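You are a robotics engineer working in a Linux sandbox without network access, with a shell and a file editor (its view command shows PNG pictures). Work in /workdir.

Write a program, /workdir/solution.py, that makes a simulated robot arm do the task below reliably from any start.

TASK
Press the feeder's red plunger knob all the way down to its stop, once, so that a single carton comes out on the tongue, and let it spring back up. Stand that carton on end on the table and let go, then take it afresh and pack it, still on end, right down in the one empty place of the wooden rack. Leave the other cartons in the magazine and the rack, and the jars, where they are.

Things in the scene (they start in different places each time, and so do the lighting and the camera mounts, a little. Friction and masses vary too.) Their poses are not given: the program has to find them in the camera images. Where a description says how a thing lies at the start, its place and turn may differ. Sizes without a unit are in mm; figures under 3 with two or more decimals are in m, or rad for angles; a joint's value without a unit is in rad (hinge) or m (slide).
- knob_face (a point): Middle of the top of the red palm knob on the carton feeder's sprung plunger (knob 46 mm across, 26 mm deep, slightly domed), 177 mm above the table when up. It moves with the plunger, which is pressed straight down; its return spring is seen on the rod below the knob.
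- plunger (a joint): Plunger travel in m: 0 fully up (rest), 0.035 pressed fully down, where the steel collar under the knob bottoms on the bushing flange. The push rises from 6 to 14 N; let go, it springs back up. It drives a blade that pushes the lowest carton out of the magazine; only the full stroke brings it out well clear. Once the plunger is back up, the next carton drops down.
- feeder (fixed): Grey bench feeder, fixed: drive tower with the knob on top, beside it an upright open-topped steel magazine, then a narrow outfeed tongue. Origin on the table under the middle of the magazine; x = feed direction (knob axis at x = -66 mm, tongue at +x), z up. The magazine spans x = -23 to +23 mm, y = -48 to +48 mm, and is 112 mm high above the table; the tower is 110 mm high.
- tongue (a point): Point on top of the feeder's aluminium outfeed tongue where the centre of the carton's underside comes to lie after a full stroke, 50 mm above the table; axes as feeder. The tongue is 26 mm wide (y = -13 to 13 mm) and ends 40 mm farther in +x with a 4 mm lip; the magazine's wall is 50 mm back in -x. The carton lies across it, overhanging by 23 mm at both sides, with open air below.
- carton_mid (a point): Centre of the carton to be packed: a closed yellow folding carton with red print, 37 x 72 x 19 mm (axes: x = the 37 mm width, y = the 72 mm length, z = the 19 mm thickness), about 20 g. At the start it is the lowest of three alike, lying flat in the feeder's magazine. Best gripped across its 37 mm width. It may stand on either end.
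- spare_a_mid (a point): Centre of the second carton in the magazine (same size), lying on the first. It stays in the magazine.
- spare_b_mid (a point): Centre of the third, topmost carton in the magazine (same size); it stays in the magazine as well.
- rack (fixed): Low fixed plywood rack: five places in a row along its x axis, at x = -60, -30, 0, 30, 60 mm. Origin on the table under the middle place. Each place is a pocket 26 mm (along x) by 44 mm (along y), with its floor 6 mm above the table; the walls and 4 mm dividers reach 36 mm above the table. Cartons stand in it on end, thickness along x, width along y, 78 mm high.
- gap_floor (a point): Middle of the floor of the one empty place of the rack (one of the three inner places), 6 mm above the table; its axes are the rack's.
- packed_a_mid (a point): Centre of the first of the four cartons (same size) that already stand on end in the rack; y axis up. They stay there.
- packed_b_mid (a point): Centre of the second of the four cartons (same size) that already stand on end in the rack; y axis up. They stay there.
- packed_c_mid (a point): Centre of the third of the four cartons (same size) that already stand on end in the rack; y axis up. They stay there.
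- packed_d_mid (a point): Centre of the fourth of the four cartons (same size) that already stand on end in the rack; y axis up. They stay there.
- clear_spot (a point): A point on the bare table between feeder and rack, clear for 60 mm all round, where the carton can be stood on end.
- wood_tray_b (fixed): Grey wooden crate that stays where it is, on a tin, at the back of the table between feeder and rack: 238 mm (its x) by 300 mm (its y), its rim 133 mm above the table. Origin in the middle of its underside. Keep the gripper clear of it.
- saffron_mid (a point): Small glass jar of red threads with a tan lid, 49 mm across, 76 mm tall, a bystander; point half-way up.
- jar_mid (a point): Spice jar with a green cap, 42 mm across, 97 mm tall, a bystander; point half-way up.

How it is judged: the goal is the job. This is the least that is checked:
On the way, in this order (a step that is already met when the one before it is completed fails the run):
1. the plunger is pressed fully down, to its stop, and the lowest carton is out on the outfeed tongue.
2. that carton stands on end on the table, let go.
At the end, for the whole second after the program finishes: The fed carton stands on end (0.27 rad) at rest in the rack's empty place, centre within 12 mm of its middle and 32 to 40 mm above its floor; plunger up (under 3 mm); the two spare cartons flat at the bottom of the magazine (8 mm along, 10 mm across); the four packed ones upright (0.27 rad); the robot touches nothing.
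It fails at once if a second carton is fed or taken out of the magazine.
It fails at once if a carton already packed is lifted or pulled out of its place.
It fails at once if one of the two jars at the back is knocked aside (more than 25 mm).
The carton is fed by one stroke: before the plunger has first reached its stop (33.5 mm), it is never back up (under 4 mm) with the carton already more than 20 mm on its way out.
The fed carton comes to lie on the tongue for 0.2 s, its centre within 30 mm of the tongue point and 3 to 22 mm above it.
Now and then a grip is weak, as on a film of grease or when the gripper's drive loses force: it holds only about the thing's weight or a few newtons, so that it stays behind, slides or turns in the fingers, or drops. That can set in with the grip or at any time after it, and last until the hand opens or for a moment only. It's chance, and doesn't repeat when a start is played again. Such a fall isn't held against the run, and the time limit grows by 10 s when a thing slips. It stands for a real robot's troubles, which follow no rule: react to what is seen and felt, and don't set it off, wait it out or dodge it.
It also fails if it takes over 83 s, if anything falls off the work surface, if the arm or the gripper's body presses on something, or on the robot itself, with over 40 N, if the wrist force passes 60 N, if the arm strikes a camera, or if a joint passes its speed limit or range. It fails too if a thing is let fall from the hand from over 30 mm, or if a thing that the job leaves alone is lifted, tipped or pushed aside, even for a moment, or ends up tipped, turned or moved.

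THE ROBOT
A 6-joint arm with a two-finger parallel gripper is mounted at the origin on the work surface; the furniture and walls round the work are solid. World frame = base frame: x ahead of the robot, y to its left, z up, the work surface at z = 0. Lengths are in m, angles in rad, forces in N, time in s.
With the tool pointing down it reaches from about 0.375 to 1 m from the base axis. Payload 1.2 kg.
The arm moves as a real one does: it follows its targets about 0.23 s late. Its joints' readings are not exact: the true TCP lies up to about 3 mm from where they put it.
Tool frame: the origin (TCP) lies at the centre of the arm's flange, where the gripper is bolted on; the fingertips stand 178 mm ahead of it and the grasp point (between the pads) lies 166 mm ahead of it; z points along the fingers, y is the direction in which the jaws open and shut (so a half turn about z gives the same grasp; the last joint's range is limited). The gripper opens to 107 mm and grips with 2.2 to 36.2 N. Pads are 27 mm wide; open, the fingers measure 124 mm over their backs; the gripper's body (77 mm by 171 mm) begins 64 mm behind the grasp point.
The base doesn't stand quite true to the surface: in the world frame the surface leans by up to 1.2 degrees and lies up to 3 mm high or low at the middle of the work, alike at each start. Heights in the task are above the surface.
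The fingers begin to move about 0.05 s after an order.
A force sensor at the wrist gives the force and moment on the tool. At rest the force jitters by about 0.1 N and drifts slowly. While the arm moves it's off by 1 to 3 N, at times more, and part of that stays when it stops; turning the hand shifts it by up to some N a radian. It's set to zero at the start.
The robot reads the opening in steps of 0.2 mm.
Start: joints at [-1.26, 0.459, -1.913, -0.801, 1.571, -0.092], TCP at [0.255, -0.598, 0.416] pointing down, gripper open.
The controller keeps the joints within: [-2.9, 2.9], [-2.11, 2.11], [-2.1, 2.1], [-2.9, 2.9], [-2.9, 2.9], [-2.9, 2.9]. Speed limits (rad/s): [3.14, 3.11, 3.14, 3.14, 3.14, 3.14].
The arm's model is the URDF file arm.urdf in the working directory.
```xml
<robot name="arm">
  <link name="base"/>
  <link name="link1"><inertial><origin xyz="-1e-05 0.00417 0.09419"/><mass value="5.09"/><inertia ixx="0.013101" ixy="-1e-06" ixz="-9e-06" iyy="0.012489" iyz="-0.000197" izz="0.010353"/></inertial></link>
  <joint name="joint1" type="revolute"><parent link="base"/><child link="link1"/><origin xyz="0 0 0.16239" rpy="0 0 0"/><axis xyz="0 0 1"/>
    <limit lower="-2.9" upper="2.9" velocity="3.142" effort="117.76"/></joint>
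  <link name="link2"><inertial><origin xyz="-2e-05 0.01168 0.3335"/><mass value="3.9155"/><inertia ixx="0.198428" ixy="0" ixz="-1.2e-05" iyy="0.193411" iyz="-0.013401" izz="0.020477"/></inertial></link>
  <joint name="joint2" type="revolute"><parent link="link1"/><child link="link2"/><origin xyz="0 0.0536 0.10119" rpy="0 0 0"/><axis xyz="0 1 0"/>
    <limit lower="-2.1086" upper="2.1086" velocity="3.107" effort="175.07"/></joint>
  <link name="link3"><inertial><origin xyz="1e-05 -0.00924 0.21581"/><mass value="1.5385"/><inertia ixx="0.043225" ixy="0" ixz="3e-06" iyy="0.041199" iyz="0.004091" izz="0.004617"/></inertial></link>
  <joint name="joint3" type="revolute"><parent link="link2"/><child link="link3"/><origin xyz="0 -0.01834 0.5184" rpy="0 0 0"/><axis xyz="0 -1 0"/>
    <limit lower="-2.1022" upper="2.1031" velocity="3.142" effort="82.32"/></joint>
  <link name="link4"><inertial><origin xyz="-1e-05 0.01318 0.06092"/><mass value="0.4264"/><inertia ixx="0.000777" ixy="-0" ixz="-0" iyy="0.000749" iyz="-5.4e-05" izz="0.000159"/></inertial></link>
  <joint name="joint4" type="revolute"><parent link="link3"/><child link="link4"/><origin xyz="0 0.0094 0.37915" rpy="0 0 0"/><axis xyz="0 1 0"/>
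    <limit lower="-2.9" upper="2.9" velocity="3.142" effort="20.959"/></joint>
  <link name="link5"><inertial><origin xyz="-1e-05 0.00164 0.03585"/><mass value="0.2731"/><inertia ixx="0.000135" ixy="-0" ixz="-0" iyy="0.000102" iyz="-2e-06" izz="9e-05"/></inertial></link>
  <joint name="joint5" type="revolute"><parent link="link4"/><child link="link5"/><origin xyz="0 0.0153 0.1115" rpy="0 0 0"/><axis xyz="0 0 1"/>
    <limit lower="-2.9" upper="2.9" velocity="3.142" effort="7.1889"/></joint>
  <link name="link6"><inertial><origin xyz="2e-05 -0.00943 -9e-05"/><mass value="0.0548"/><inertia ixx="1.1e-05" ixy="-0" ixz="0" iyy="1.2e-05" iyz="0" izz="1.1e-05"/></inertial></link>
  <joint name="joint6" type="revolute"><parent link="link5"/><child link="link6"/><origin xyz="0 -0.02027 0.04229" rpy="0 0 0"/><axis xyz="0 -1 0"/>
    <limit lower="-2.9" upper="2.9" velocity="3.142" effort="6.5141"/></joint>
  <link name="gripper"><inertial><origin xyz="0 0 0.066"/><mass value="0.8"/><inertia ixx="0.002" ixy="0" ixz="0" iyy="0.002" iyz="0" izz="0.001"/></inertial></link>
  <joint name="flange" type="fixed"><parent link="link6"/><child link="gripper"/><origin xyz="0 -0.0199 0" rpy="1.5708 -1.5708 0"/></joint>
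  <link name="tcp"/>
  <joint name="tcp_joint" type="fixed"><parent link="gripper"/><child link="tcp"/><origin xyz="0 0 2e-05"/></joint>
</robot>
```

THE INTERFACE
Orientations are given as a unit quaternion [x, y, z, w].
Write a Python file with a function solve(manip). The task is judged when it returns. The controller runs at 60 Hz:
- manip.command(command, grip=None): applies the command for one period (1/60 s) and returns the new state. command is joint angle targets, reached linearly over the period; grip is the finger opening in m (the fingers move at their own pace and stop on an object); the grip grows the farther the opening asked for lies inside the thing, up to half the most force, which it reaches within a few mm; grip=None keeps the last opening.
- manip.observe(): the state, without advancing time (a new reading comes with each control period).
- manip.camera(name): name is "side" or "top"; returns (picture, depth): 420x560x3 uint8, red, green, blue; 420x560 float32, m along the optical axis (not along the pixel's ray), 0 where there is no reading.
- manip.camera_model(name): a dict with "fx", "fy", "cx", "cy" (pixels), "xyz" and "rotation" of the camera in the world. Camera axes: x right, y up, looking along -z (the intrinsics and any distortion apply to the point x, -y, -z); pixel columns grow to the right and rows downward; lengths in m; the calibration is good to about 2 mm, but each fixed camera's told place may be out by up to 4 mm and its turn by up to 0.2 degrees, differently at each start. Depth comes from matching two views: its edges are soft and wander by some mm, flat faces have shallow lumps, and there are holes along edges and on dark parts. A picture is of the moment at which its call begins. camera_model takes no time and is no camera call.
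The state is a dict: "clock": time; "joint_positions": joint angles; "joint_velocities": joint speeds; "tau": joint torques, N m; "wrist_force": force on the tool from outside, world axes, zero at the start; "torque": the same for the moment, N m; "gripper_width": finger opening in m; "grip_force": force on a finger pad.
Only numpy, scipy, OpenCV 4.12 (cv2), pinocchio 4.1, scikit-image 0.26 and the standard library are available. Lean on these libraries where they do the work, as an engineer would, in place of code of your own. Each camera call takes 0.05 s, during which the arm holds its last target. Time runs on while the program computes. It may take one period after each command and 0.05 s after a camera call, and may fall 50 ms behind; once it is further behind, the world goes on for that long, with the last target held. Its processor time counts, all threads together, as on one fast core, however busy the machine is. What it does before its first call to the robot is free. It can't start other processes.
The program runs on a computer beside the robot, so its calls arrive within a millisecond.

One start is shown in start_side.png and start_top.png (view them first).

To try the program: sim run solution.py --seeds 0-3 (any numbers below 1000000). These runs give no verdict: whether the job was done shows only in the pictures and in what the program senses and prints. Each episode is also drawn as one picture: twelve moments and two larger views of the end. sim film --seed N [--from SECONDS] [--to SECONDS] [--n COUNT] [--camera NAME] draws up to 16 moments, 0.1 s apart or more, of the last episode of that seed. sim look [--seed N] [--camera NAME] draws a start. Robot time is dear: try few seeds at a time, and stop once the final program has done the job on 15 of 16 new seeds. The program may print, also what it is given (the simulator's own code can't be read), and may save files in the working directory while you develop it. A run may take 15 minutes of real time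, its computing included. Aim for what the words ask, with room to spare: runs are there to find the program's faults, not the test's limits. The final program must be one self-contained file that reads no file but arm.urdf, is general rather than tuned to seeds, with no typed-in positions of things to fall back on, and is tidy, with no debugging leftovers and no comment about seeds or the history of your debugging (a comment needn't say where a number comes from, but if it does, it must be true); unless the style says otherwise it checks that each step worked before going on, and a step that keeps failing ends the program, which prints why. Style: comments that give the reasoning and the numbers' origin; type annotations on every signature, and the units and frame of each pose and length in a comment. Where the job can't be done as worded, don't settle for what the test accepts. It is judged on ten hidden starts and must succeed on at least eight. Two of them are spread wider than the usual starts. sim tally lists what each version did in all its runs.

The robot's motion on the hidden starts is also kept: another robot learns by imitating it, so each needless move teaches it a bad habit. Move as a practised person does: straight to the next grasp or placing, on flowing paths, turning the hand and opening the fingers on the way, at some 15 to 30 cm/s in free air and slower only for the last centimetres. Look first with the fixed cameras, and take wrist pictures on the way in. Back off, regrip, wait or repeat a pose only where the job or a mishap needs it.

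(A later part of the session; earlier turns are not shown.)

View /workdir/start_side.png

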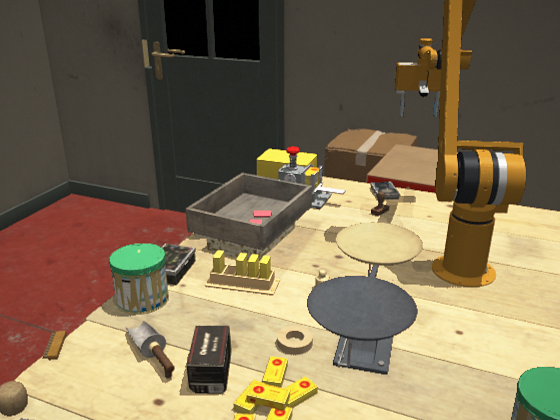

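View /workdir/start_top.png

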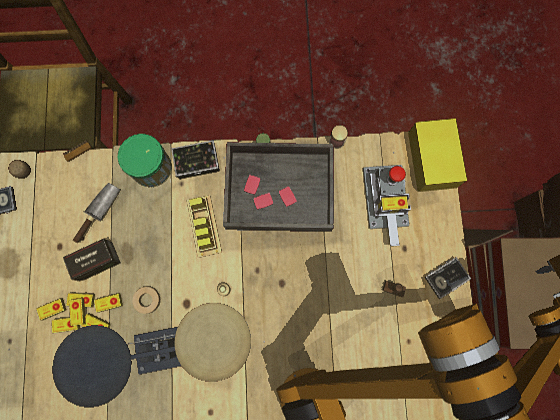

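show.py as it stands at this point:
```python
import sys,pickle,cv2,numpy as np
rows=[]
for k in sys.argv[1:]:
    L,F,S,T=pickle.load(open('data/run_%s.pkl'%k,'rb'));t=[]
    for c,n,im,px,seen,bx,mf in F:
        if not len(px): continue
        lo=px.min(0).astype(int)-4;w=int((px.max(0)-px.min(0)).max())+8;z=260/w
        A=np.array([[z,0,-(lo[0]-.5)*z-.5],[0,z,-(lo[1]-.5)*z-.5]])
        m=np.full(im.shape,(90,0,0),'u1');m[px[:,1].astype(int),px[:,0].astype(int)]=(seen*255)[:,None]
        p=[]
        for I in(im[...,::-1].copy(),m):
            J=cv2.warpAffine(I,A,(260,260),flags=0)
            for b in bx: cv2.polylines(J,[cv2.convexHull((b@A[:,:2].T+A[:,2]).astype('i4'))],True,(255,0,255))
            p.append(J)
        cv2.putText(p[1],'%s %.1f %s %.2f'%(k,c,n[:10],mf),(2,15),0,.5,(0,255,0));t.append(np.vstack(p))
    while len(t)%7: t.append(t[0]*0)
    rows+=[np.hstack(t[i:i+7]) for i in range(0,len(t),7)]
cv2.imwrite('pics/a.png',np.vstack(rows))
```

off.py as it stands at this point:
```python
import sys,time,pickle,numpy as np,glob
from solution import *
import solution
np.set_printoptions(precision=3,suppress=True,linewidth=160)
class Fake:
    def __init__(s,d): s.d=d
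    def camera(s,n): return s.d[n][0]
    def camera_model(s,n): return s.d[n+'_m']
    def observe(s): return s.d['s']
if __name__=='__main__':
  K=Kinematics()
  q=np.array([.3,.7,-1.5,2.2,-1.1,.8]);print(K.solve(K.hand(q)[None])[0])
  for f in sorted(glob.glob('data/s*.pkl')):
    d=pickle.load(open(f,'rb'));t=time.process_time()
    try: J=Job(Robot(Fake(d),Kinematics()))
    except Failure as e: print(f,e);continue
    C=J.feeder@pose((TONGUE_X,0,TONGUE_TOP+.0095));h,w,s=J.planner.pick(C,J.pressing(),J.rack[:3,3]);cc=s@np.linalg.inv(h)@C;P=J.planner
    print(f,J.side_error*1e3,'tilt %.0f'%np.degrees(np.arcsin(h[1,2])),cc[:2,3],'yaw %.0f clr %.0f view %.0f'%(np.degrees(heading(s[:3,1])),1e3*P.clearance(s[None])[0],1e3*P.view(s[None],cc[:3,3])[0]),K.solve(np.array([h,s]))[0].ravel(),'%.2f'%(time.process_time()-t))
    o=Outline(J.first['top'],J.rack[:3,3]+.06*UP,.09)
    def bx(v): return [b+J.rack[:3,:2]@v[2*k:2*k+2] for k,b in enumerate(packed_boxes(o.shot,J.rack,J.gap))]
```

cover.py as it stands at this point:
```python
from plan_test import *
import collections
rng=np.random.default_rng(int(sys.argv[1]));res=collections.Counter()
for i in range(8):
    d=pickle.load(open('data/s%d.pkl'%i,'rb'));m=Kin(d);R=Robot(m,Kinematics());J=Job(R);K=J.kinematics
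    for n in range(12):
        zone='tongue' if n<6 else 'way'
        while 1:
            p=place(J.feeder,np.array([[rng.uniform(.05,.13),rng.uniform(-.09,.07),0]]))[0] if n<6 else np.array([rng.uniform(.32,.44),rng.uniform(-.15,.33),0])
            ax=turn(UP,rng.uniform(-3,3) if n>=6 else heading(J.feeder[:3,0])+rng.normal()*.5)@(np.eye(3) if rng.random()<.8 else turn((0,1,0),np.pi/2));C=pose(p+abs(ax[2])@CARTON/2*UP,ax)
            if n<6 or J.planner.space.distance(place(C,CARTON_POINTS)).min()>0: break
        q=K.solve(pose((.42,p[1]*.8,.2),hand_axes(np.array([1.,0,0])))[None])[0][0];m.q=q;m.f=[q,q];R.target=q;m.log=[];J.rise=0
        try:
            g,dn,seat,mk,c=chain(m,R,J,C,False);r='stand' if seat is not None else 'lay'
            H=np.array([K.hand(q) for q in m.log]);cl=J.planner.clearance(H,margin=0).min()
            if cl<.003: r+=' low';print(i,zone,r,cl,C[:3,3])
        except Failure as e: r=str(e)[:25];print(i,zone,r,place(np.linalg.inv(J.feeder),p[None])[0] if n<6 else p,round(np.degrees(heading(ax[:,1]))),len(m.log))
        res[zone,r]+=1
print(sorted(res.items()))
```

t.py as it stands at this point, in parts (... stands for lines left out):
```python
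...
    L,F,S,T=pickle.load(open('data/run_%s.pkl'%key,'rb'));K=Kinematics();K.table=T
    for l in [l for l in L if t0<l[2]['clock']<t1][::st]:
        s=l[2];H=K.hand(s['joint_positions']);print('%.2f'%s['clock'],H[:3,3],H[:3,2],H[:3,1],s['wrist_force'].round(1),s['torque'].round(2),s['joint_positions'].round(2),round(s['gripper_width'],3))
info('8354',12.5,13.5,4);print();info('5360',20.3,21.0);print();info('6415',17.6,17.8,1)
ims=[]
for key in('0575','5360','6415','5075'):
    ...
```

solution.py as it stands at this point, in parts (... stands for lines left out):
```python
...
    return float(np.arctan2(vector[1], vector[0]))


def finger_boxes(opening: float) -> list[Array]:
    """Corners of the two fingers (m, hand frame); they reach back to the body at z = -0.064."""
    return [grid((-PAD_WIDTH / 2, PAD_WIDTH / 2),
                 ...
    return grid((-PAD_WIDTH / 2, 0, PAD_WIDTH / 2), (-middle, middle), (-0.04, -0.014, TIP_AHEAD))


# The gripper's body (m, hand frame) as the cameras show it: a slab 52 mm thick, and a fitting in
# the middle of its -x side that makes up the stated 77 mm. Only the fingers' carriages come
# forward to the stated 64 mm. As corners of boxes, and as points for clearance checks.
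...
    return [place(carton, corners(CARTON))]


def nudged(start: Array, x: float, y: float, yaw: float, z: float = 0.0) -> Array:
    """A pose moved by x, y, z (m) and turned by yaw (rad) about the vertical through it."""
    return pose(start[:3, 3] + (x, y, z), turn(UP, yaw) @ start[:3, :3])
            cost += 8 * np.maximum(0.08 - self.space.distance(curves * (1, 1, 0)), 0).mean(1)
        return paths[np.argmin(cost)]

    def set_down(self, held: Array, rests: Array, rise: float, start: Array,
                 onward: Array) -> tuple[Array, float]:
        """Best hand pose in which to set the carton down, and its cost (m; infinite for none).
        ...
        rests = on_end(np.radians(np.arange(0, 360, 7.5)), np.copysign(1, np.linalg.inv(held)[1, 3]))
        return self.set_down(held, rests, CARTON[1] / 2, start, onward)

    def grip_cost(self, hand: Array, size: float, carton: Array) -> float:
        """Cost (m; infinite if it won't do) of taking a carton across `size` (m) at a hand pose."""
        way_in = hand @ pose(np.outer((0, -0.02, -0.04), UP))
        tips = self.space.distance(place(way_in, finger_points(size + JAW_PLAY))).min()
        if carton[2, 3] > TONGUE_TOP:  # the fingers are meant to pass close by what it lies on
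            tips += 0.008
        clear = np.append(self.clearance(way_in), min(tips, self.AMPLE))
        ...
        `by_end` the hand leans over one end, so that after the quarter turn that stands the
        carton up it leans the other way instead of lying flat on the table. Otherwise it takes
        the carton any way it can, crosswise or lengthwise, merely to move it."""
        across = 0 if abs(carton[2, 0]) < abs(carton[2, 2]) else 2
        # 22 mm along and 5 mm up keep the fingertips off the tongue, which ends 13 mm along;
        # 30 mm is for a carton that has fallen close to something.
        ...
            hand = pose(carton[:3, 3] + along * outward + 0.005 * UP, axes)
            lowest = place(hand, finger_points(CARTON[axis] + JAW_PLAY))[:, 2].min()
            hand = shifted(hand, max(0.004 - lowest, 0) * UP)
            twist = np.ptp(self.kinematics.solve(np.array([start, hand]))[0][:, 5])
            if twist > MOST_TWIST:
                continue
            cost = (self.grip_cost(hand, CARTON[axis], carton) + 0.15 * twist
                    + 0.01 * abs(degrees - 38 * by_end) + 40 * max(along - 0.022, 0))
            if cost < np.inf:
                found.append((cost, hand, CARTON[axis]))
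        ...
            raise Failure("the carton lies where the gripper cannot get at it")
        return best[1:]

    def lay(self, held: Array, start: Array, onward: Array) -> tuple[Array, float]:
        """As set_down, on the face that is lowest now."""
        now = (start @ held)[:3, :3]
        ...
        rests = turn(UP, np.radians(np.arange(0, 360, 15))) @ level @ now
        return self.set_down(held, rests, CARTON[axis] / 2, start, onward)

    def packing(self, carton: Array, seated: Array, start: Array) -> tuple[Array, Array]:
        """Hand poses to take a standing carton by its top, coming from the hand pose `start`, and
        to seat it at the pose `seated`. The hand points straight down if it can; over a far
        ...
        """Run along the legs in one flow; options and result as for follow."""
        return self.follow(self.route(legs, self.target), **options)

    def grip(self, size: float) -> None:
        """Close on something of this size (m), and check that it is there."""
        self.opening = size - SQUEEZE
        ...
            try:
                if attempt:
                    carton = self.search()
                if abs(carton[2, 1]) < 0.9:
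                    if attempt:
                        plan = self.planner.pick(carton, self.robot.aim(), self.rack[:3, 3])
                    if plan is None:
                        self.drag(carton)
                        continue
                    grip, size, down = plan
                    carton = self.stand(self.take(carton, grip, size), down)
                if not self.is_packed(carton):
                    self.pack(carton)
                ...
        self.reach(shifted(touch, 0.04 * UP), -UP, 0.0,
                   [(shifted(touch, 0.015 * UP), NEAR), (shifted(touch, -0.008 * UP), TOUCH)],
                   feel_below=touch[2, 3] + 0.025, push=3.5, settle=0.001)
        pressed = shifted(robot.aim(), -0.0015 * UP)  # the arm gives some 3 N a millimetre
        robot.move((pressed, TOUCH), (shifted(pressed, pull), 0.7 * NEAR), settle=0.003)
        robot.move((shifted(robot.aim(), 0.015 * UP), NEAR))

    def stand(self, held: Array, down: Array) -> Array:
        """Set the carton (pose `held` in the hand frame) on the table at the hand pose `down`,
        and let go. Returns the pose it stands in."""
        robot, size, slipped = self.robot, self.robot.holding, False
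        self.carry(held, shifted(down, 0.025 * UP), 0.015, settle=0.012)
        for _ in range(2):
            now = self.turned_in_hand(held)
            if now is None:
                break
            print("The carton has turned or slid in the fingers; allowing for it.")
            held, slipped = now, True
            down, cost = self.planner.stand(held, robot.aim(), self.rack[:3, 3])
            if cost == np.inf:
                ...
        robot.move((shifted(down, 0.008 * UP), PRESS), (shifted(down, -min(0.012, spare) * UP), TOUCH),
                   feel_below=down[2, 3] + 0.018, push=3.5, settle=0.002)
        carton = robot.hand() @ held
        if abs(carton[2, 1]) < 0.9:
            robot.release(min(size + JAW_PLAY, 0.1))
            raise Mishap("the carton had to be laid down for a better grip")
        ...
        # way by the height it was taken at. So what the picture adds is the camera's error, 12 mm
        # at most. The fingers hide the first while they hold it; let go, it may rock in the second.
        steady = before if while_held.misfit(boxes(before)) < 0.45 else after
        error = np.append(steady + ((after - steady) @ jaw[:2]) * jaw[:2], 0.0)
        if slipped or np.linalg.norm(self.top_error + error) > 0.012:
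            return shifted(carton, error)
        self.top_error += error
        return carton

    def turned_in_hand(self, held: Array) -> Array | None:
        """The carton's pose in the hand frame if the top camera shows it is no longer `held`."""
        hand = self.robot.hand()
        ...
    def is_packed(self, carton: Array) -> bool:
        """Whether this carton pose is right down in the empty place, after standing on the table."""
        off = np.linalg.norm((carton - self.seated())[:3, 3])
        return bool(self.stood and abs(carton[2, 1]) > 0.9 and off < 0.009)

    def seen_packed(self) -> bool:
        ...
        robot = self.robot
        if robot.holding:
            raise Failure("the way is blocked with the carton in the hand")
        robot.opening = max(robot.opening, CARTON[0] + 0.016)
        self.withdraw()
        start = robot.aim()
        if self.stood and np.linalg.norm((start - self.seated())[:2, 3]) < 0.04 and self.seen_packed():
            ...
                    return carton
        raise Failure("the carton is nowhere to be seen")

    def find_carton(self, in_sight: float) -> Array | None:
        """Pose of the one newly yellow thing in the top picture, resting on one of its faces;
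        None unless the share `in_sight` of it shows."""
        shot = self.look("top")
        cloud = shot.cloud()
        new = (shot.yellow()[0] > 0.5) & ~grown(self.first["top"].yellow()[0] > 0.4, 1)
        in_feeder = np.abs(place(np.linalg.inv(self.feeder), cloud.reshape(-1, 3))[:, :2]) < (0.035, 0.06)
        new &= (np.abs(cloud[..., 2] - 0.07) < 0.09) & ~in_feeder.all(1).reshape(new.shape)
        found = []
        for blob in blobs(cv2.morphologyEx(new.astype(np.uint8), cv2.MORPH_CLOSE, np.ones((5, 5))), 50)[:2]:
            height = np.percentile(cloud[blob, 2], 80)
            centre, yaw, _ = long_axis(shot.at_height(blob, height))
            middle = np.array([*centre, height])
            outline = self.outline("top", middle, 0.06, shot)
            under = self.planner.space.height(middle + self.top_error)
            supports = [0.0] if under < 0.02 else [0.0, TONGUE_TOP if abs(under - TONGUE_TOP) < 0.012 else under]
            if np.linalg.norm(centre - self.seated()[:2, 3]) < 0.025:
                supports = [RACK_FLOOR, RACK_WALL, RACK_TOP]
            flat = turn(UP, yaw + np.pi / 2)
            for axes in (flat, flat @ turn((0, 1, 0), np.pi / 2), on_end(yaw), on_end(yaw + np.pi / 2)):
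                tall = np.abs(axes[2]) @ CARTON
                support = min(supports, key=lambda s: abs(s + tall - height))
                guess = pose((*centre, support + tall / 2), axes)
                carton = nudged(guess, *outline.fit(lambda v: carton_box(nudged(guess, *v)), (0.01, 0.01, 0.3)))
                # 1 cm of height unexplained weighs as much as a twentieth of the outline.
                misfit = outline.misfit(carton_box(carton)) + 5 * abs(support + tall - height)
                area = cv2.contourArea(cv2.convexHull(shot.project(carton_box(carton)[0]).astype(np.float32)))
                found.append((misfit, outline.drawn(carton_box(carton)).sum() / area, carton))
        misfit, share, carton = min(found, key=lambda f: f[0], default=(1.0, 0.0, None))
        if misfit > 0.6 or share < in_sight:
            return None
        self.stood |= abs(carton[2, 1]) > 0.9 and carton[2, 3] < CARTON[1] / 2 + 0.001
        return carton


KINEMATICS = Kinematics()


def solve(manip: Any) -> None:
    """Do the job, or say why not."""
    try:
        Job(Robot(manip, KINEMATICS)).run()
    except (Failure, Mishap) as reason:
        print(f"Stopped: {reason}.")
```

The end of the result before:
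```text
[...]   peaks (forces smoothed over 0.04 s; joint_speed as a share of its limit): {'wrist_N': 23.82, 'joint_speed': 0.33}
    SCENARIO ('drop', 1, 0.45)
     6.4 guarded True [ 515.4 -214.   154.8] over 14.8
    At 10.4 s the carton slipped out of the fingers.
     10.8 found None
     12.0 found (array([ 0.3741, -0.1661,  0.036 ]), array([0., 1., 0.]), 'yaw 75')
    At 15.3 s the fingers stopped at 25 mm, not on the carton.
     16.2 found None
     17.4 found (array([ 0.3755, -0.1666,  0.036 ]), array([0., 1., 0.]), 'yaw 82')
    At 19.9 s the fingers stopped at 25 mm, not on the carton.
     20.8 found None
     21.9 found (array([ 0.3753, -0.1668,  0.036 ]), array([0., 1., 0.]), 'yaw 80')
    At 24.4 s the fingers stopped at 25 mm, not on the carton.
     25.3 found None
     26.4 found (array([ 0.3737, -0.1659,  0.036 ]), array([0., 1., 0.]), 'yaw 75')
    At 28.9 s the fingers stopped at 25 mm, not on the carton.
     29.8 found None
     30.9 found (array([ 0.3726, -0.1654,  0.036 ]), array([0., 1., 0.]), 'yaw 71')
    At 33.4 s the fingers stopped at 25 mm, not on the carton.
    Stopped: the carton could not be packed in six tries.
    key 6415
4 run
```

```bash
cd /workdir; python show.py 6415; python - <<'E'
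import cv2
a=cv2.imread('/workdir/pics/a.png');cv2.imwrite('/workdir/pics/a.png',a[:1040])
E
cat > t2.py <<'E'
exec(open('t.py').read().split("info('8354'")[0])
info('0575',14.5,15.0,2)
E
python t2.py | cut -c1-110
```

View /workdir/pics/a.png

```text
14.51 [ 0.365 -0.119  0.032] [-0.  0. -1.] [ 0.084 -0.996 -0.   ] [ 1.3  4.7 -0.2] [ 0.04 -0.02  0.07] [-0.47 
14.54 [ 0.365 -0.119  0.031] [-0.  0. -1.] [ 0.084 -0.996 -0.   ] [1.4 4.6 0.1] [ 0.04 -0.03  0.07] [-0.47  0.
14.57 [ 0.365 -0.119  0.03 ] [-0.  0. -1.] [ 0.084 -0.996 -0.   ] [1.2 4.7 0. ] [ 0.04 -0.01  0.07] [-0.47  0.
14.61 [ 0.365 -0.119  0.03 ] [-0.002  0.001 -1.   ] [ 0.085 -0.996 -0.001] [ 6.   3.  19.9] [-0.36 -0.91  0.09
14.64 [ 0.365 -0.119  0.03 ] [-0.003  0.001 -1.   ] [ 0.084 -0.996 -0.002] [ 4.4  3.6 21.4] [-0.23 -0.59  0.09
14.68 [ 0.365 -0.119  0.03 ] [-0.003  0.002 -1.   ] [ 0.084 -0.996 -0.002] [ 4.8  3.5 21.8] [-0.24 -0.62  0.09
14.71 [ 0.365 -0.119  0.03 ] [-0.003  0.002 -1.   ] [ 0.084 -0.996 -0.002] [ 4.8  3.4 21.2] [-0.26 -0.65  0.1 
14.74 [ 0.365 -0.119  0.03 ] [-0.003  0.002 -1.   ] [ 0.084 -0.996 -0.002] [ 4.5  3.3 19.7] [-0.25 -0.63  0.09
14.78 [ 0.365 -0.119  0.03 ] [-0.003  0.002 -1.   ] [ 0.084 -0.996 -0.002] [ 4.   3.6 16.8] [-0.2  -0.49  0.09
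14.81 [ 0.365 -0.119  0.03 ] [-0.003  0.002 -1.   ] [ 0.084 -0.996 -0.002] [ 3.4  3.7 14.5] [-0.17 -0.39  0.08
14.84 [ 0.365 -0.119  0.03 ] [-0.003  0.001 -1.   ] [ 0.084 -0.996 -0.002] [ 3.2  3.8 13.4] [-0.16 -0.35  0.08
14.88 [ 0.365 -0.119  0.03 ] [-0.003  0.002 -1.   ] [ 0.084 -0.996 -0.002] [ 3.3  3.7 12.4] [-0.16 -0.38  0.08
14.91 [ 0.365 -0.119  0.03 ] [-0.003  0.002 -1.   ] [ 0.084 -0.996 -0.002] [ 3.3  3.7 11.8] [-0.16 -0.38  0.07
14.94 [ 0.365 -0.119  0.03 ] [-0.003  0.002 -1.   ] [ 0.084 -0.996 -0.002] [ 3.3  3.7 11.1] [-0.17 -0.38  0.1 
14.97 [ 0.365 -0.119  0.03 ] [-0.003  0.001 -1.   ] [ 0.085 -0.996 -0.002] [ 3.4  3.6 10.7] [-0.18 -0.4   0.09
```

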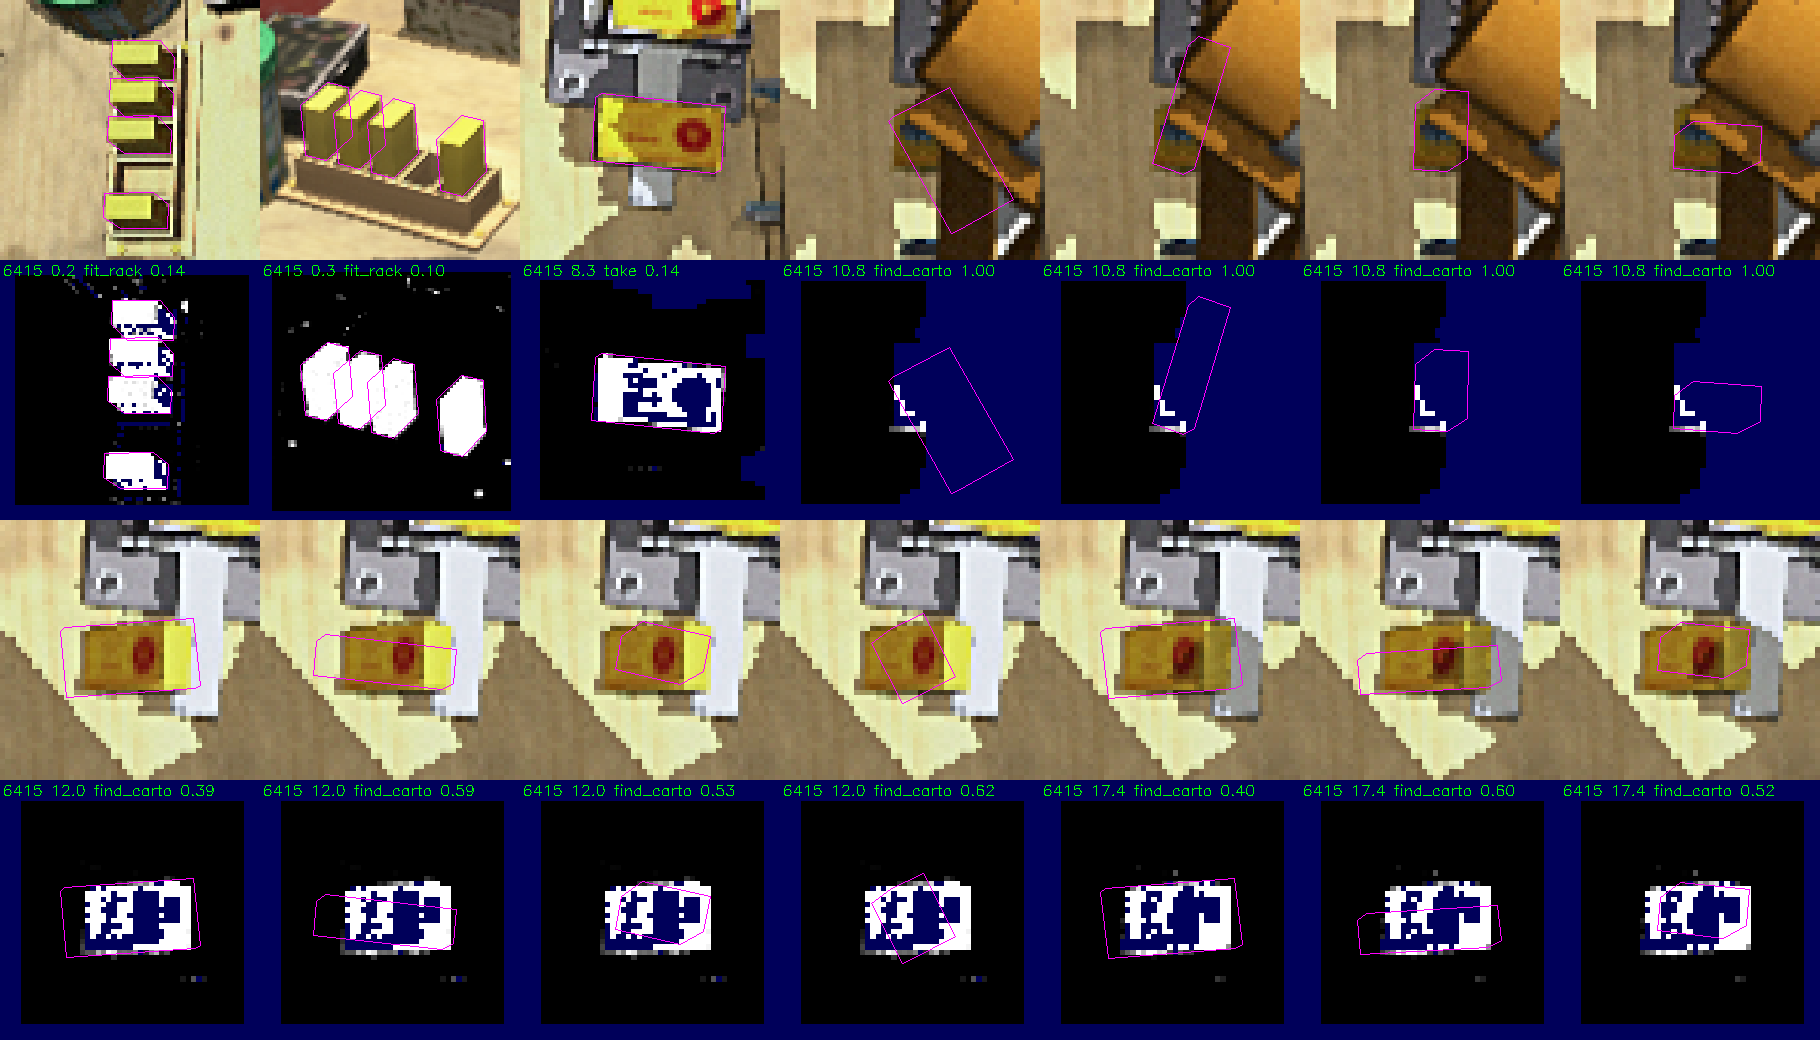

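```bash
cd /workdir; export OMP_NUM_THREADS=1; python - <<'E'
s=open('solution.py').read()
def rep(a,b):
    global s
    assert s.count(a)==1,a
    s=s.replace(a,b)
def between(a,b,new):
    global s
    assert s.count(a)==1,a
    i=s.index(a);j=s.index(b,i);s=s[:i]+new+s[j:]

rep('''def finger_boxes(''','''def is_upright(carton: Array) -> bool:
    """Whether this carton pose is on end, within the 0.26 rad beyond which it would topple."""
    return bool(abs(carton[2, 1]) > np.cos(0.26))


def resting(centre: Any, axes: Array, support: float) -> Array:
    """Carton pose over `centre` (x, y in m) with its lowest point at the height `support` (m)."""
    return pose((*centre, support + np.abs(axes[2]) @ CARTON / 2), axes)


def finger_boxes(''')
rep('''# The gripper's body (m''','''def level_side(carton: Array) -> int:
    """The short axis of this carton pose to grip across: the width, unless it is on edge."""
    return 0 if abs(carton[2, 0]) < 0.7 else 2


def grip_on(carton: Array, axis: int, flip: int, end: int, along: float, lean: float) -> Array:
    """Hand pose across one axis of a lying carton, either way round (`flip`), `along` (m)
    from its middle towards one `end` and leaning over that end by `lean` (rad)."""
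    jaw = flip * carton[:3, axis]
    outward = end * carton[:3, level_side(carton) if axis == 1 else 1]
    axes = hand_axes(jaw, lean * np.sign(np.cross(jaw, UP) @ outward))
    hand = pose(carton[:3, 3] + along * outward + 0.005 * UP, axes)
    lowest = place(hand, finger_points(CARTON[axis] + JAW_PLAY))[:, 2].min()
    return shifted(hand, max(0.004 - lowest, 0) * UP)  # the fingertips stay 4 mm off the table


# The gripper's body (m''')

between("    def set_down(self","    def grip_cost(",'''    def set_down(self, held: Array, rests: Array, start: Array, onward: Array,
                 then: Callable[[Array], Array]) -> tuple[Array, float]:
        """Best hand pose in which to set the carton down, and its cost (m; infinite for none).

        `held` is the carton's pose in the hand frame, `rests` the rotations it may be set down
        in. The way from the hand pose `start` and on to the point `onward` (m) should be short
        and the carton in the top camera's sight. `then` gives, for hand poses, the clearance
        (m) of what is to follow."""
        spots = grid(np.arange(0.2, 0.7, 0.015), np.arange(-0.45, 0.45, 0.03), [0.0])
        room = self.space.distance(spots)
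        # The first stretch counts for more: the grip by one end is the less firm one.
        way = (1.5 * np.linalg.norm((spots - start[:3, 3])[:, :2], axis=1)
               + np.linalg.norm((spots - onward)[:, :2], axis=1) + 3 * np.maximum(0.12 - room, 0))
        free = np.flatnonzero((room > 0.06) & (np.hypot(*spots.T[:2]) > 0.33))
        free = free[np.argsort(way[free])[:90]]
        cartons = pose(spots[free, None] + resting((0, 0), rests[0], 0.0)[:3, 3], rests).reshape(-1, 4, 4)
        hands = cartons @ np.linalg.inv(held)
        swing = np.arccos(np.clip((np.sum(hands[:, :3, :3] * start[:3, :3], (1, 2)) - 1) / 2, -1, 1))
        cost = np.repeat(way[free], len(rests)) + 0.4 * swing
        keep = (hands[:, 2, 2] < -0.2) & (swing < MOST_TWIST)
        joints, wrist = self.kinematics.solve(hands[keep])[0], self.kinematics.solve(start[None])[0][0, 5]
        keep[keep] = self.kinematics.in_range(joints, 0.06) & (np.abs(joints[:, 5] - wrist) < MOST_TWIST)
        hands, cost = hands[keep], cost[keep]
        cost += 6 * (0.025 - np.clip(self.view(hands, cartons[keep, :3, 3]), -0.01, 0.025))
        best = start, np.inf
        for batch in np.array_split(np.argsort(cost), len(cost) // 100 + 1):
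            if not len(batch) or cost[batch[0]] > best[1]:  # clearance can only add to the cost
                break
            these = hands[batch]
            clear = np.min([self.clearance(these), self.clearance(shifted(these, 0.03 * UP)), then(these)], 0)
            total = np.where(clear < 0.008, np.inf, cost[batch] + 30 * (self.AMPLE - clear))
            if total.min() < best[1]:
                best = these[np.argmin(total)], float(total.min())
        return best

    def stand(self, held: Array, start: Array, onward: Array) -> tuple[Array, float]:
        """As set_down, on end with the gripped end up, where the open hand can swing upright."""
        def swing_up(hands: Array) -> Array:
            tilts = np.arctan2(np.vecdot(np.cross(hands[:, :3, 2], UP), hands[:, :3, 1]), -hands[:, 2, 2])
            return np.min([self.clearance(hands @ pose(np.zeros(3), turn((0, 1, 0), -share * tilts)), margin=0.04)
                           for share in (0.25, 0.5, 0.75, 1.0)], 0)

        rests = on_end(np.radians(np.arange(0, 360, 7.5)), np.copysign(1, np.linalg.inv(held)[1, 3]))
        return self.set_down(held, rests, start, onward, swing_up)

    def lay(self, held: Array, start: Array, onward: Array) -> tuple[Array, float]:
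        """As set_down, on the long face that is lowest now, where it can be taken by one end."""
        now = (start @ held)[:3, :3]
        axis = 2 - level_side(now)
        level = Rotation.align_vectors(UP, now[:, axis] * np.copysign(1, now[2, axis]))[0].as_matrix()
        laid = resting((0, 0), level @ now, 0.0)
        grips = [held @ np.linalg.inv(laid) @ grip_on(laid, 2 - axis, flip, end, 0.022, np.radians(37))
                 for flip in (1, -1) for end in (1, -1)]  # hand frame
        rests = turn(UP, np.radians(np.arange(0, 360, 15))) @ laid[:3, :3]
        return self.set_down(held, rests, start, onward,
                             lambda hands: np.max([self.clearance(hands @ grip) for grip in grips], 0))

''')
i=s.rindex("    def lay(self");j=s.index("    def packing(");s=s[:i]+s[j:]
rep("if carton[2, 3] > TONGUE_TOP:  # the fingers are meant to pass close by what it lies on","if hand[2, 3] > TONGUE_TOP + 0.008:  # the fingers are meant to come close to the tongue")
between("        across = 0 if abs(carton[2, 0])","            twist = np.ptp",'''        across = level_side(carton)
        # 22 mm along keeps the fingertips off the tongue, which ends 13 mm along; 30 mm is for a
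        # carton that has fallen close to something.
        if by_end:
            choices = [(across, along, degrees) for along in (0.022, 0.03) for degrees in (0, 20, 30, 37, 45, 55)]
        else:
            choices = [(axis, along, degrees) for axis, along in ((across, 0), (across, 0.025), (1, 0))
                       for degrees in (0, 15, 30)]
        found = []
        for (axis, along, degrees), flip, end in itertools.product(choices, (1, -1), (1, -1)):
            raised = np.degrees(np.arcsin(np.clip(end * carton[2, 1], -1, 1)))  # if it leans on something
            if raised < -20 or (by_end and degrees + raised < 15):
                continue
            hand = grip_on(carton, axis, flip, end, along, np.radians(degrees))
''')
rep("abs(degrees - 38 * by_end)","abs(degrees + raised - 38 * by_end)")

rep('''                if abs(carton[2, 1]) < 0.9:
                    if attempt:''','''                if not (self.stood and is_upright(carton)):
                    if attempt:''')
rep("self.stand(self.take(carton, grip, size), down)","self.stand(self.take(carton, grip, size), down, abs(carton[2, 1]) < 0.01)")
rep('''    def stand(self, held: Array, down: Array) -> Array:
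        """Set the carton (pose `held` in the hand frame) on the table at the hand pose `down`,
        and let go. Returns the pose it stands in."""
        robot, size, slipped = self.robot, self.robot.holding, False
''','''    def stand(self, held: Array, down: Array, exact: bool) -> Array:
        """Set the carton on the table at the hand pose `down`, and let go; returns the pose it
        stands in. `held` is its pose in the hand frame, `exact` if it was taken lying level."""
        robot, size = self.robot, self.robot.holding
''')
rep("held, slipped = now, True","held, exact = now, False")
rep("        if abs(carton[2, 1]) < 0.9:\n            robot.release","        if not is_upright(carton):\n            robot.release")
between("        error = np.append(steady","    def turned_in_hand",'''        across = np.append((after @ jaw[:2]) * jaw[:2], 0.0)
        error = across + np.append(steady - (steady @ jaw[:2]) * jaw[:2], 0.0)
        learnt = error if exact and np.linalg.norm(self.top_error + error) < 0.012 else across
        self.top_error += learnt
        return shifted(carton, error - learnt)

''')
rep("self.stood and abs(carton[2, 1]) > 0.9 and off","self.stood and is_upright(carton) and off")
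between("        pressed = shifted(robot.aim(), -0.0015","\n    def stand(self, held: Array, down",'''        robot.slide(pull, 5.0)
        robot.move((shifted(robot.aim(), 0.015 * UP), NEAR))
''')
rep('''    def grip(self''','''    def slide(self, pull: Array, push: float) -> None:
        """Just after a contact from above: move by `pull` (m), bearing down with `push` (N)."""
        start, free, lift = self.aim(), self.forces[0][2], 0.0
        for share in (1 - np.cos(np.pi * np.clip(np.linspace(-0.1, 1.15, 130), 0, 1))) / 2:
            # With the arm's 15 N a millimetre this gain settles in half a second, twice its lag.
            lift += 0.00013 * PERIOD * (self.forces[-1][2] - free - push)
            self.step(self.kinematics.solve(shifted(start, share * pull + lift * UP)[None])[0][0])
            if np.linalg.norm(self.forces[-1]) > 36:
                break

    def grip(self''')
rep("        robot.opening = max(robot.opening, CARTON[0] + 0.016)\n","        if robot.opening:  # shut on purpose, they stay so until they are clear\n            robot.opening = max(robot.opening, CARTON[0] + 0.016)\n")

between("    def find_carton(","\n\nKINEMATICS =",'''    def find_carton(self, in_sight: float) -> Array | None:
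        """Pose of the one newly yellow thing in the top picture: on one of its faces, or leaning
        on something. None unless the share `in_sight` of it shows."""
        shot = self.look("top")
        cloud = shot.cloud()
        new = (shot.yellow()[0] > 0.5) & ~grown(self.first["top"].yellow()[0] > 0.4, 1)
        # The spare cartons have dropped in the magazine, and so show a new edge.
        spare = (np.abs(place(np.linalg.inv(self.feeder), cloud)[..., :2]) < (0.035, 0.06)).all(-1)
        new &= (np.abs(cloud[..., 2] - 0.07) < 0.09) & ~spare
        found = []
        for blob in blobs(cv2.morphologyEx(new.astype(np.uint8), cv2.MORPH_CLOSE, np.ones((5, 5))), 50)[:2]:
            centre, yaw, _ = long_axis(shot.at_height(blob, np.median(cloud[blob, 2])))
            outline = self.outline("top", np.append(centre, np.median(cloud[blob, 2])), 0.06, shot)
            for axes, support, leaning in self.ways_to_lie(centre, yaw):
                def posed(v: Array) -> Array:
                    """Moved by v[:2] (m), turned by v[2] and pitched by v[3] (rad), still resting."""
                    return resting(centre + v[:2], turn(UP, v[2]) @ axes @ turn((1, 0, 0), v[3]), support)

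                carton = posed(outline.fit(lambda v: carton_box(posed(v)), (0.01, 0.01, 0.3, 0.2 if leaning else 1e-4)))
                # 1 cm of depth unexplained weighs as much as a twelfth of the outline.
                misfit = outline.misfit(carton_box(carton)) + 8 * depth_misfit(shot, blob, carton) + 0.08 * leaning
                area = cv2.contourArea(cv2.convexHull(shot.project(carton_box(carton)[0]).astype(np.float32)))
                found.append((misfit, outline.drawn(carton_box(carton)).sum() / area, carton))
        misfit, share, carton = min(found, key=lambda f: f[0], default=(1.0, 0.0, None))
        if misfit > 0.65 or share < in_sight:
            return None
        self.stood |= is_upright(carton) and carton[2, 3] < CARTON[1] / 2 + 0.001
        return carton

    def ways_to_lie(self, centre: Array, yaw: float) -> list[tuple[Array, float, bool]]:
        """For a carton seen at `centre` (x, y in m), longest along `yaw` (rad): the rotations it
        may have, each with the height (m) it rests on and whether it leans."""
        point = np.append(centre, 0.0)
        under = self.planner.space.height(point)
        supports = [0.0] if under < 0.02 else [0.0, TONGUE_TOP if abs(under - TONGUE_TOP) < 0.012 else under]
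        if np.linalg.norm(centre - self.seated()[:2, 3]) < 0.025:
            supports = [RACK_FLOOR, RACK_WALL, RACK_TOP]
        flat = turn(UP, yaw + np.pi / 2)
        ways = [(axes, support, False) for support in supports
                for axes in (flat, flat @ turn((0, 1, 0), np.pi / 2), on_end(yaw), on_end(yaw + np.pi / 2))]
        if self.planner.space.distance(point) < 0.045:  # there is something to lean on
            ways += [(turn(UP, yaw + side) @ turn((1, 0, 0), pitch), supports[0], True)
                     for side in (0, np.pi / 2) for pitch in (-1.0, -0.5, 0.5, 1.0)]
        return ways
''')
rep('''def nudged(''','''def depth_misfit(shot: Shot, mask: Array, carton: Array) -> float:
    """Median gap (m) between the masked pixels' depths and those of a carton at this pose."""
    mask = mask & (shot.depth > 0)
    rays = shot.rays(*np.nonzero(mask)) @ carton[:3, :3]  # carton frame, as is the eye
    eye = (shot.camera[:3, 3] - carton[:3, 3]) @ carton[:3, :3]
    entry = ((-np.sign(rays) * CARTON / 2 - eye) / rays).max(1)
    return float(np.median(np.abs(entry - shot.depth[mask]))) if mask.any() else 0.0


def nudged(''')
rep("abs(carton[2, 1]) < 0.01)","abs(carton[2, 1]) < 0.05)")
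open('solution.py','w').write(s)
E
(for i in 1 2; do python plan_test.py $i > p$i.txt & done; python off.py | cut -c1-200 & python cover.py 0 | tail -1; wait); cat p[12].txt | grep -E "FAIL|clr \[[^]]*(-| [0-9]\.)|clr \[[0-9]\." ; sim run dev.py --seeds 1,2,4,5 | grep -v "drawn\|printed\|genexpr"
```

```text
[[ 0.3  0.7 -1.5  2.2 -1.1  0.8]]
data/s0.pkl [-9.051  7.397  0.   ] tilt 35 [ 0.35 -0.09] yaw 7 clr 25 view 38 [-0.833  1.097 -1.514  2.474 -2.111  0.921  0.055  0.937 -2.027  1.649 -0.65   1.446] 0.60
data/s1.pkl [ 2.073 -6.704  0.   ] tilt 36 [ 0.32 -0.15] yaw -7 clr 21 view 36 [-0.831  1.164 -1.43   2.7   -1.87   0.421 -0.123  0.975 -2.002  1.746 -0.646  1.584] 0.40
data/s2.pkl [-1.567  8.644  0.   ] tilt 36 [ 0.35 -0.03] yaw 15 clr 22 view 42 [-0.93   1.09  -1.597  2.472 -2.054  0.77   0.232  0.956 -2.03   1.687 -0.646  1.521] 0.38
data/s3.pkl [ 5.008 -6.298  0.   ] tilt -37 [ 0.32 -0.12] yaw -23 clr 25 view 57 [-0.443  0.834 -1.81   1.741 -1.004  1.007 -0.986  1.163 -1.928  2.26  -2.294  0.728] 0.35
data/s4.pkl [2.872 3.224 0.   ] tilt 43 [ 0.32 -0.09] yaw -7 clr 25 view 30 [-0.773  1.161 -1.457  2.557 -2.23   0.887 -0.001  0.968 -2.001  1.872 -0.794  1.753] 0.40
data/s5.pkl [1.784 0.003 0.   ] tilt 44 [ 0.335 -0.06 ] yaw -0 clr 25 view 32 [-0.913  1.163 -1.564  2.597 -2.1    0.624  0.091  0.957 -1.996  1.851 -0.79   1.699] 0.42
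data/s6.pkl [ 1.808 -2.625  0.   ] tilt 37 [ 0.335 -0.12 ] yaw -0 clr 25 view 39 [-0.775  1.179 -1.345  2.709 -1.972  0.597 -0.031  0.957 -2.017  1.698 -0.646  1.52 ] 0.36
data/s7.pkl [ 1.548 -2.159  0.   ] tilt 36 [ 0.35 -0.09] yaw 7 clr 25 view 38 [-0.936  1.107 -1.564  2.524 -2.018  0.691  0.055  0.937 -2.027  1.649 -0.65   1.446] 0.37
[(('tongue', 'drag'), 13), (('tongue', 'lay'), 12), (('tongue', 'stand'), 13), (('tongue', 'the carton lies where the'), 10), (('way', 'drag'), 2), (('way', 'lay'), 20), (('way', 'stand'), 25), (('way', 'the carton lies where the'), 1)]
F [ 0.402 -0.259] -11 R [0.443 0.438] -24 tilt -36 [ 0.32 -0.09] lean 0 clr [16. 16.  7.] v 0.27 0.35 qd 1.1 [ 5.6  8.3 11.2 18.4]
seed 1: ran (32.67 s, 0.88 s of it while the program computed)
  peaks (forces smoothed over 0.04 s; joint_speed as a share of its limit): {'wrist_N': 24.25, 'joint_speed': 0.37}
    SCENARIO ('drop', 1, 0.5)
     6.6 guarded True [ 514.2 -188.3  154.9] over 14.9
    At 10.6 s the carton slipped out of the fingers.
     10.9 found (array([ 0.3422, -0.1454,  0.0095]), array([ 0., -0.,  1.]), 'yaw -159')
     14.4 fit turned_in_hand [ 2.2  0.7 -0.4 -0.1] mf 1.00 n 2 sp 0
     15.5 guarded True [341.   53.3  16. ] over 2.0
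    At 15.7 s the carton had to be laid down for a better grip.
     16.9 found None
     18.3 found (array([0.3498, 0.0299, 0.0095]), array([0., 0., 1.]), 'yaw -157')
     23.1 fit turned_in_hand [ 0.2 -2.3  7.3  8.2] mf 0.14 n 83 sp 3
     23.9 guarded True [332.1 -41.5  64.8] over 18.8
     30.3 guarded True [508.7 394.6  66.8] over 8.9
     31.3 fit seen_packed [-0.   0.3  0.3] mf 0.07 n 98 sp 4
    Done: the carton stands in the rack's empty place.
    key 0575
seed 2: ran (32.01 s, 1.23 s of it while the program computed)
  peaks (forces smoothed over 0.04 s; joint_speed as a share of its limit): {'wrist_N': 24.08, 'joint_speed': 0.39}
    SCENARIO ('drop', 2, 2.4)
     6.4 guarded True [ 509.3 -246.4  154.7] over 14.7
     11.2 fit turned_in_hand [ 2.   0.  -1.3 -0.1] mf 0.11 n 44 sp 3
     12.3 guarded True [334.9 -55.4  58.2] over 12.2
    At 16.9 s the carton slipped out of the fingers.
     17.2 fit seen_packed [ 19.8 -24.8   8.2] mf 0.65 n 278 sp 140
     17.2 found None
     18.6 found None
     19.5 found (array([0.5956, 0.4225, 0.036 ]), array([ 0.,  1., -0.]), 'yaw 132')
    The side camera has no clear view of the carton; going by the top one and by feel.
     25.8 guarded False [536.2 389.1  63.9] over 0.9
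     26.8 fit seen_packed [-13.7 -22.9   7.6] mf 1.00 n 114 sp 86
    At 26.8 s the carton is not seen right down in its place.
     27.1 fit seen_packed [ -0.7 -27.1   2.5] mf 0.77 n 127 sp 83
     27.2 found None
     28.7 found None
     29.5 found None
     30.7 found None
    Stopped: the carton is nowhere to be seen.
    key 5360
seed 4: ran (33.37 s, 0.97 s of it while the program computed)
  peaks (forces smoothed over 0.04 s; joint_speed as a share of its limit): {'wrist_N': 23.2, 'joint_speed': 0.38}
    SCENARIO ('drop', 1, 0.55)
     6.6 guarded True [ 595.3 -196.8  154.4] over 14.2
    At 10.7 s the carton slipped out of the fingers.
     11.0 found None
     12.1 found (array([ 0.4019, -0.1299,  0.0095]), array([ 0., -0.,  1.]), 'yaw 137')
    The carton lies hemmed in; drawing it into the open.
     14.3 guarded True [ 384.6 -148.1   30.3] over 7.3
     17.9 found None
     19.1 found (array([ 0.3764, -0.1315,  0.0095]), array([0., 0., 1.]), 'yaw 131')
     23.6 fit turned_in_hand [ 3.  -0.8 -1.3 -0.2] mf 0.22 n 58 sp 5
     24.5 guarded True [321.6 -78.2  62.6] over 16.6
     31.0 guarded True [472.  377.8  66.1] over 6.1
     32.0 fit seen_packed [-0.5 -0.9 -5.2] mf 0.11 n 194 sp 9
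    Done: the carton stands in the rack's empty place.
    key 2329
seed 5: ran (26.57 s, 0.78 s of it while the program computed)
  peaks (forces smoothed over 0.04 s; joint_speed as a share of its limit): {'wrist_N': 23.82, 'joint_speed': 0.4}
    SCENARIO ('drop', 1, 0.45)
     6.5 guarded True [ 515.4 -214.   154.8] over 14.8
    At 10.5 s the carton slipped out of the fingers.
     10.9 found None
     12.2 found (array([ 0.3717, -0.1855,  0.0595]), array([ 0., -0.,  1.]), 'yaw 172')
     16.6 fit turned_in_hand [ 1.5  0.  -1.2  0.1] mf 0.07 n 68 sp 3
     17.7 guarded True [349.3 -55.4  65.8] over 11.8
     24.2 guarded True [505.2 404.   67.3] over 9.9
     25.2 fit seen_packed [ 1.1 -0.2 -0.8] mf 0.06 n 141 sp 3
    Done: the carton stands in the rack's empty place.
    key 6415
4 run
```

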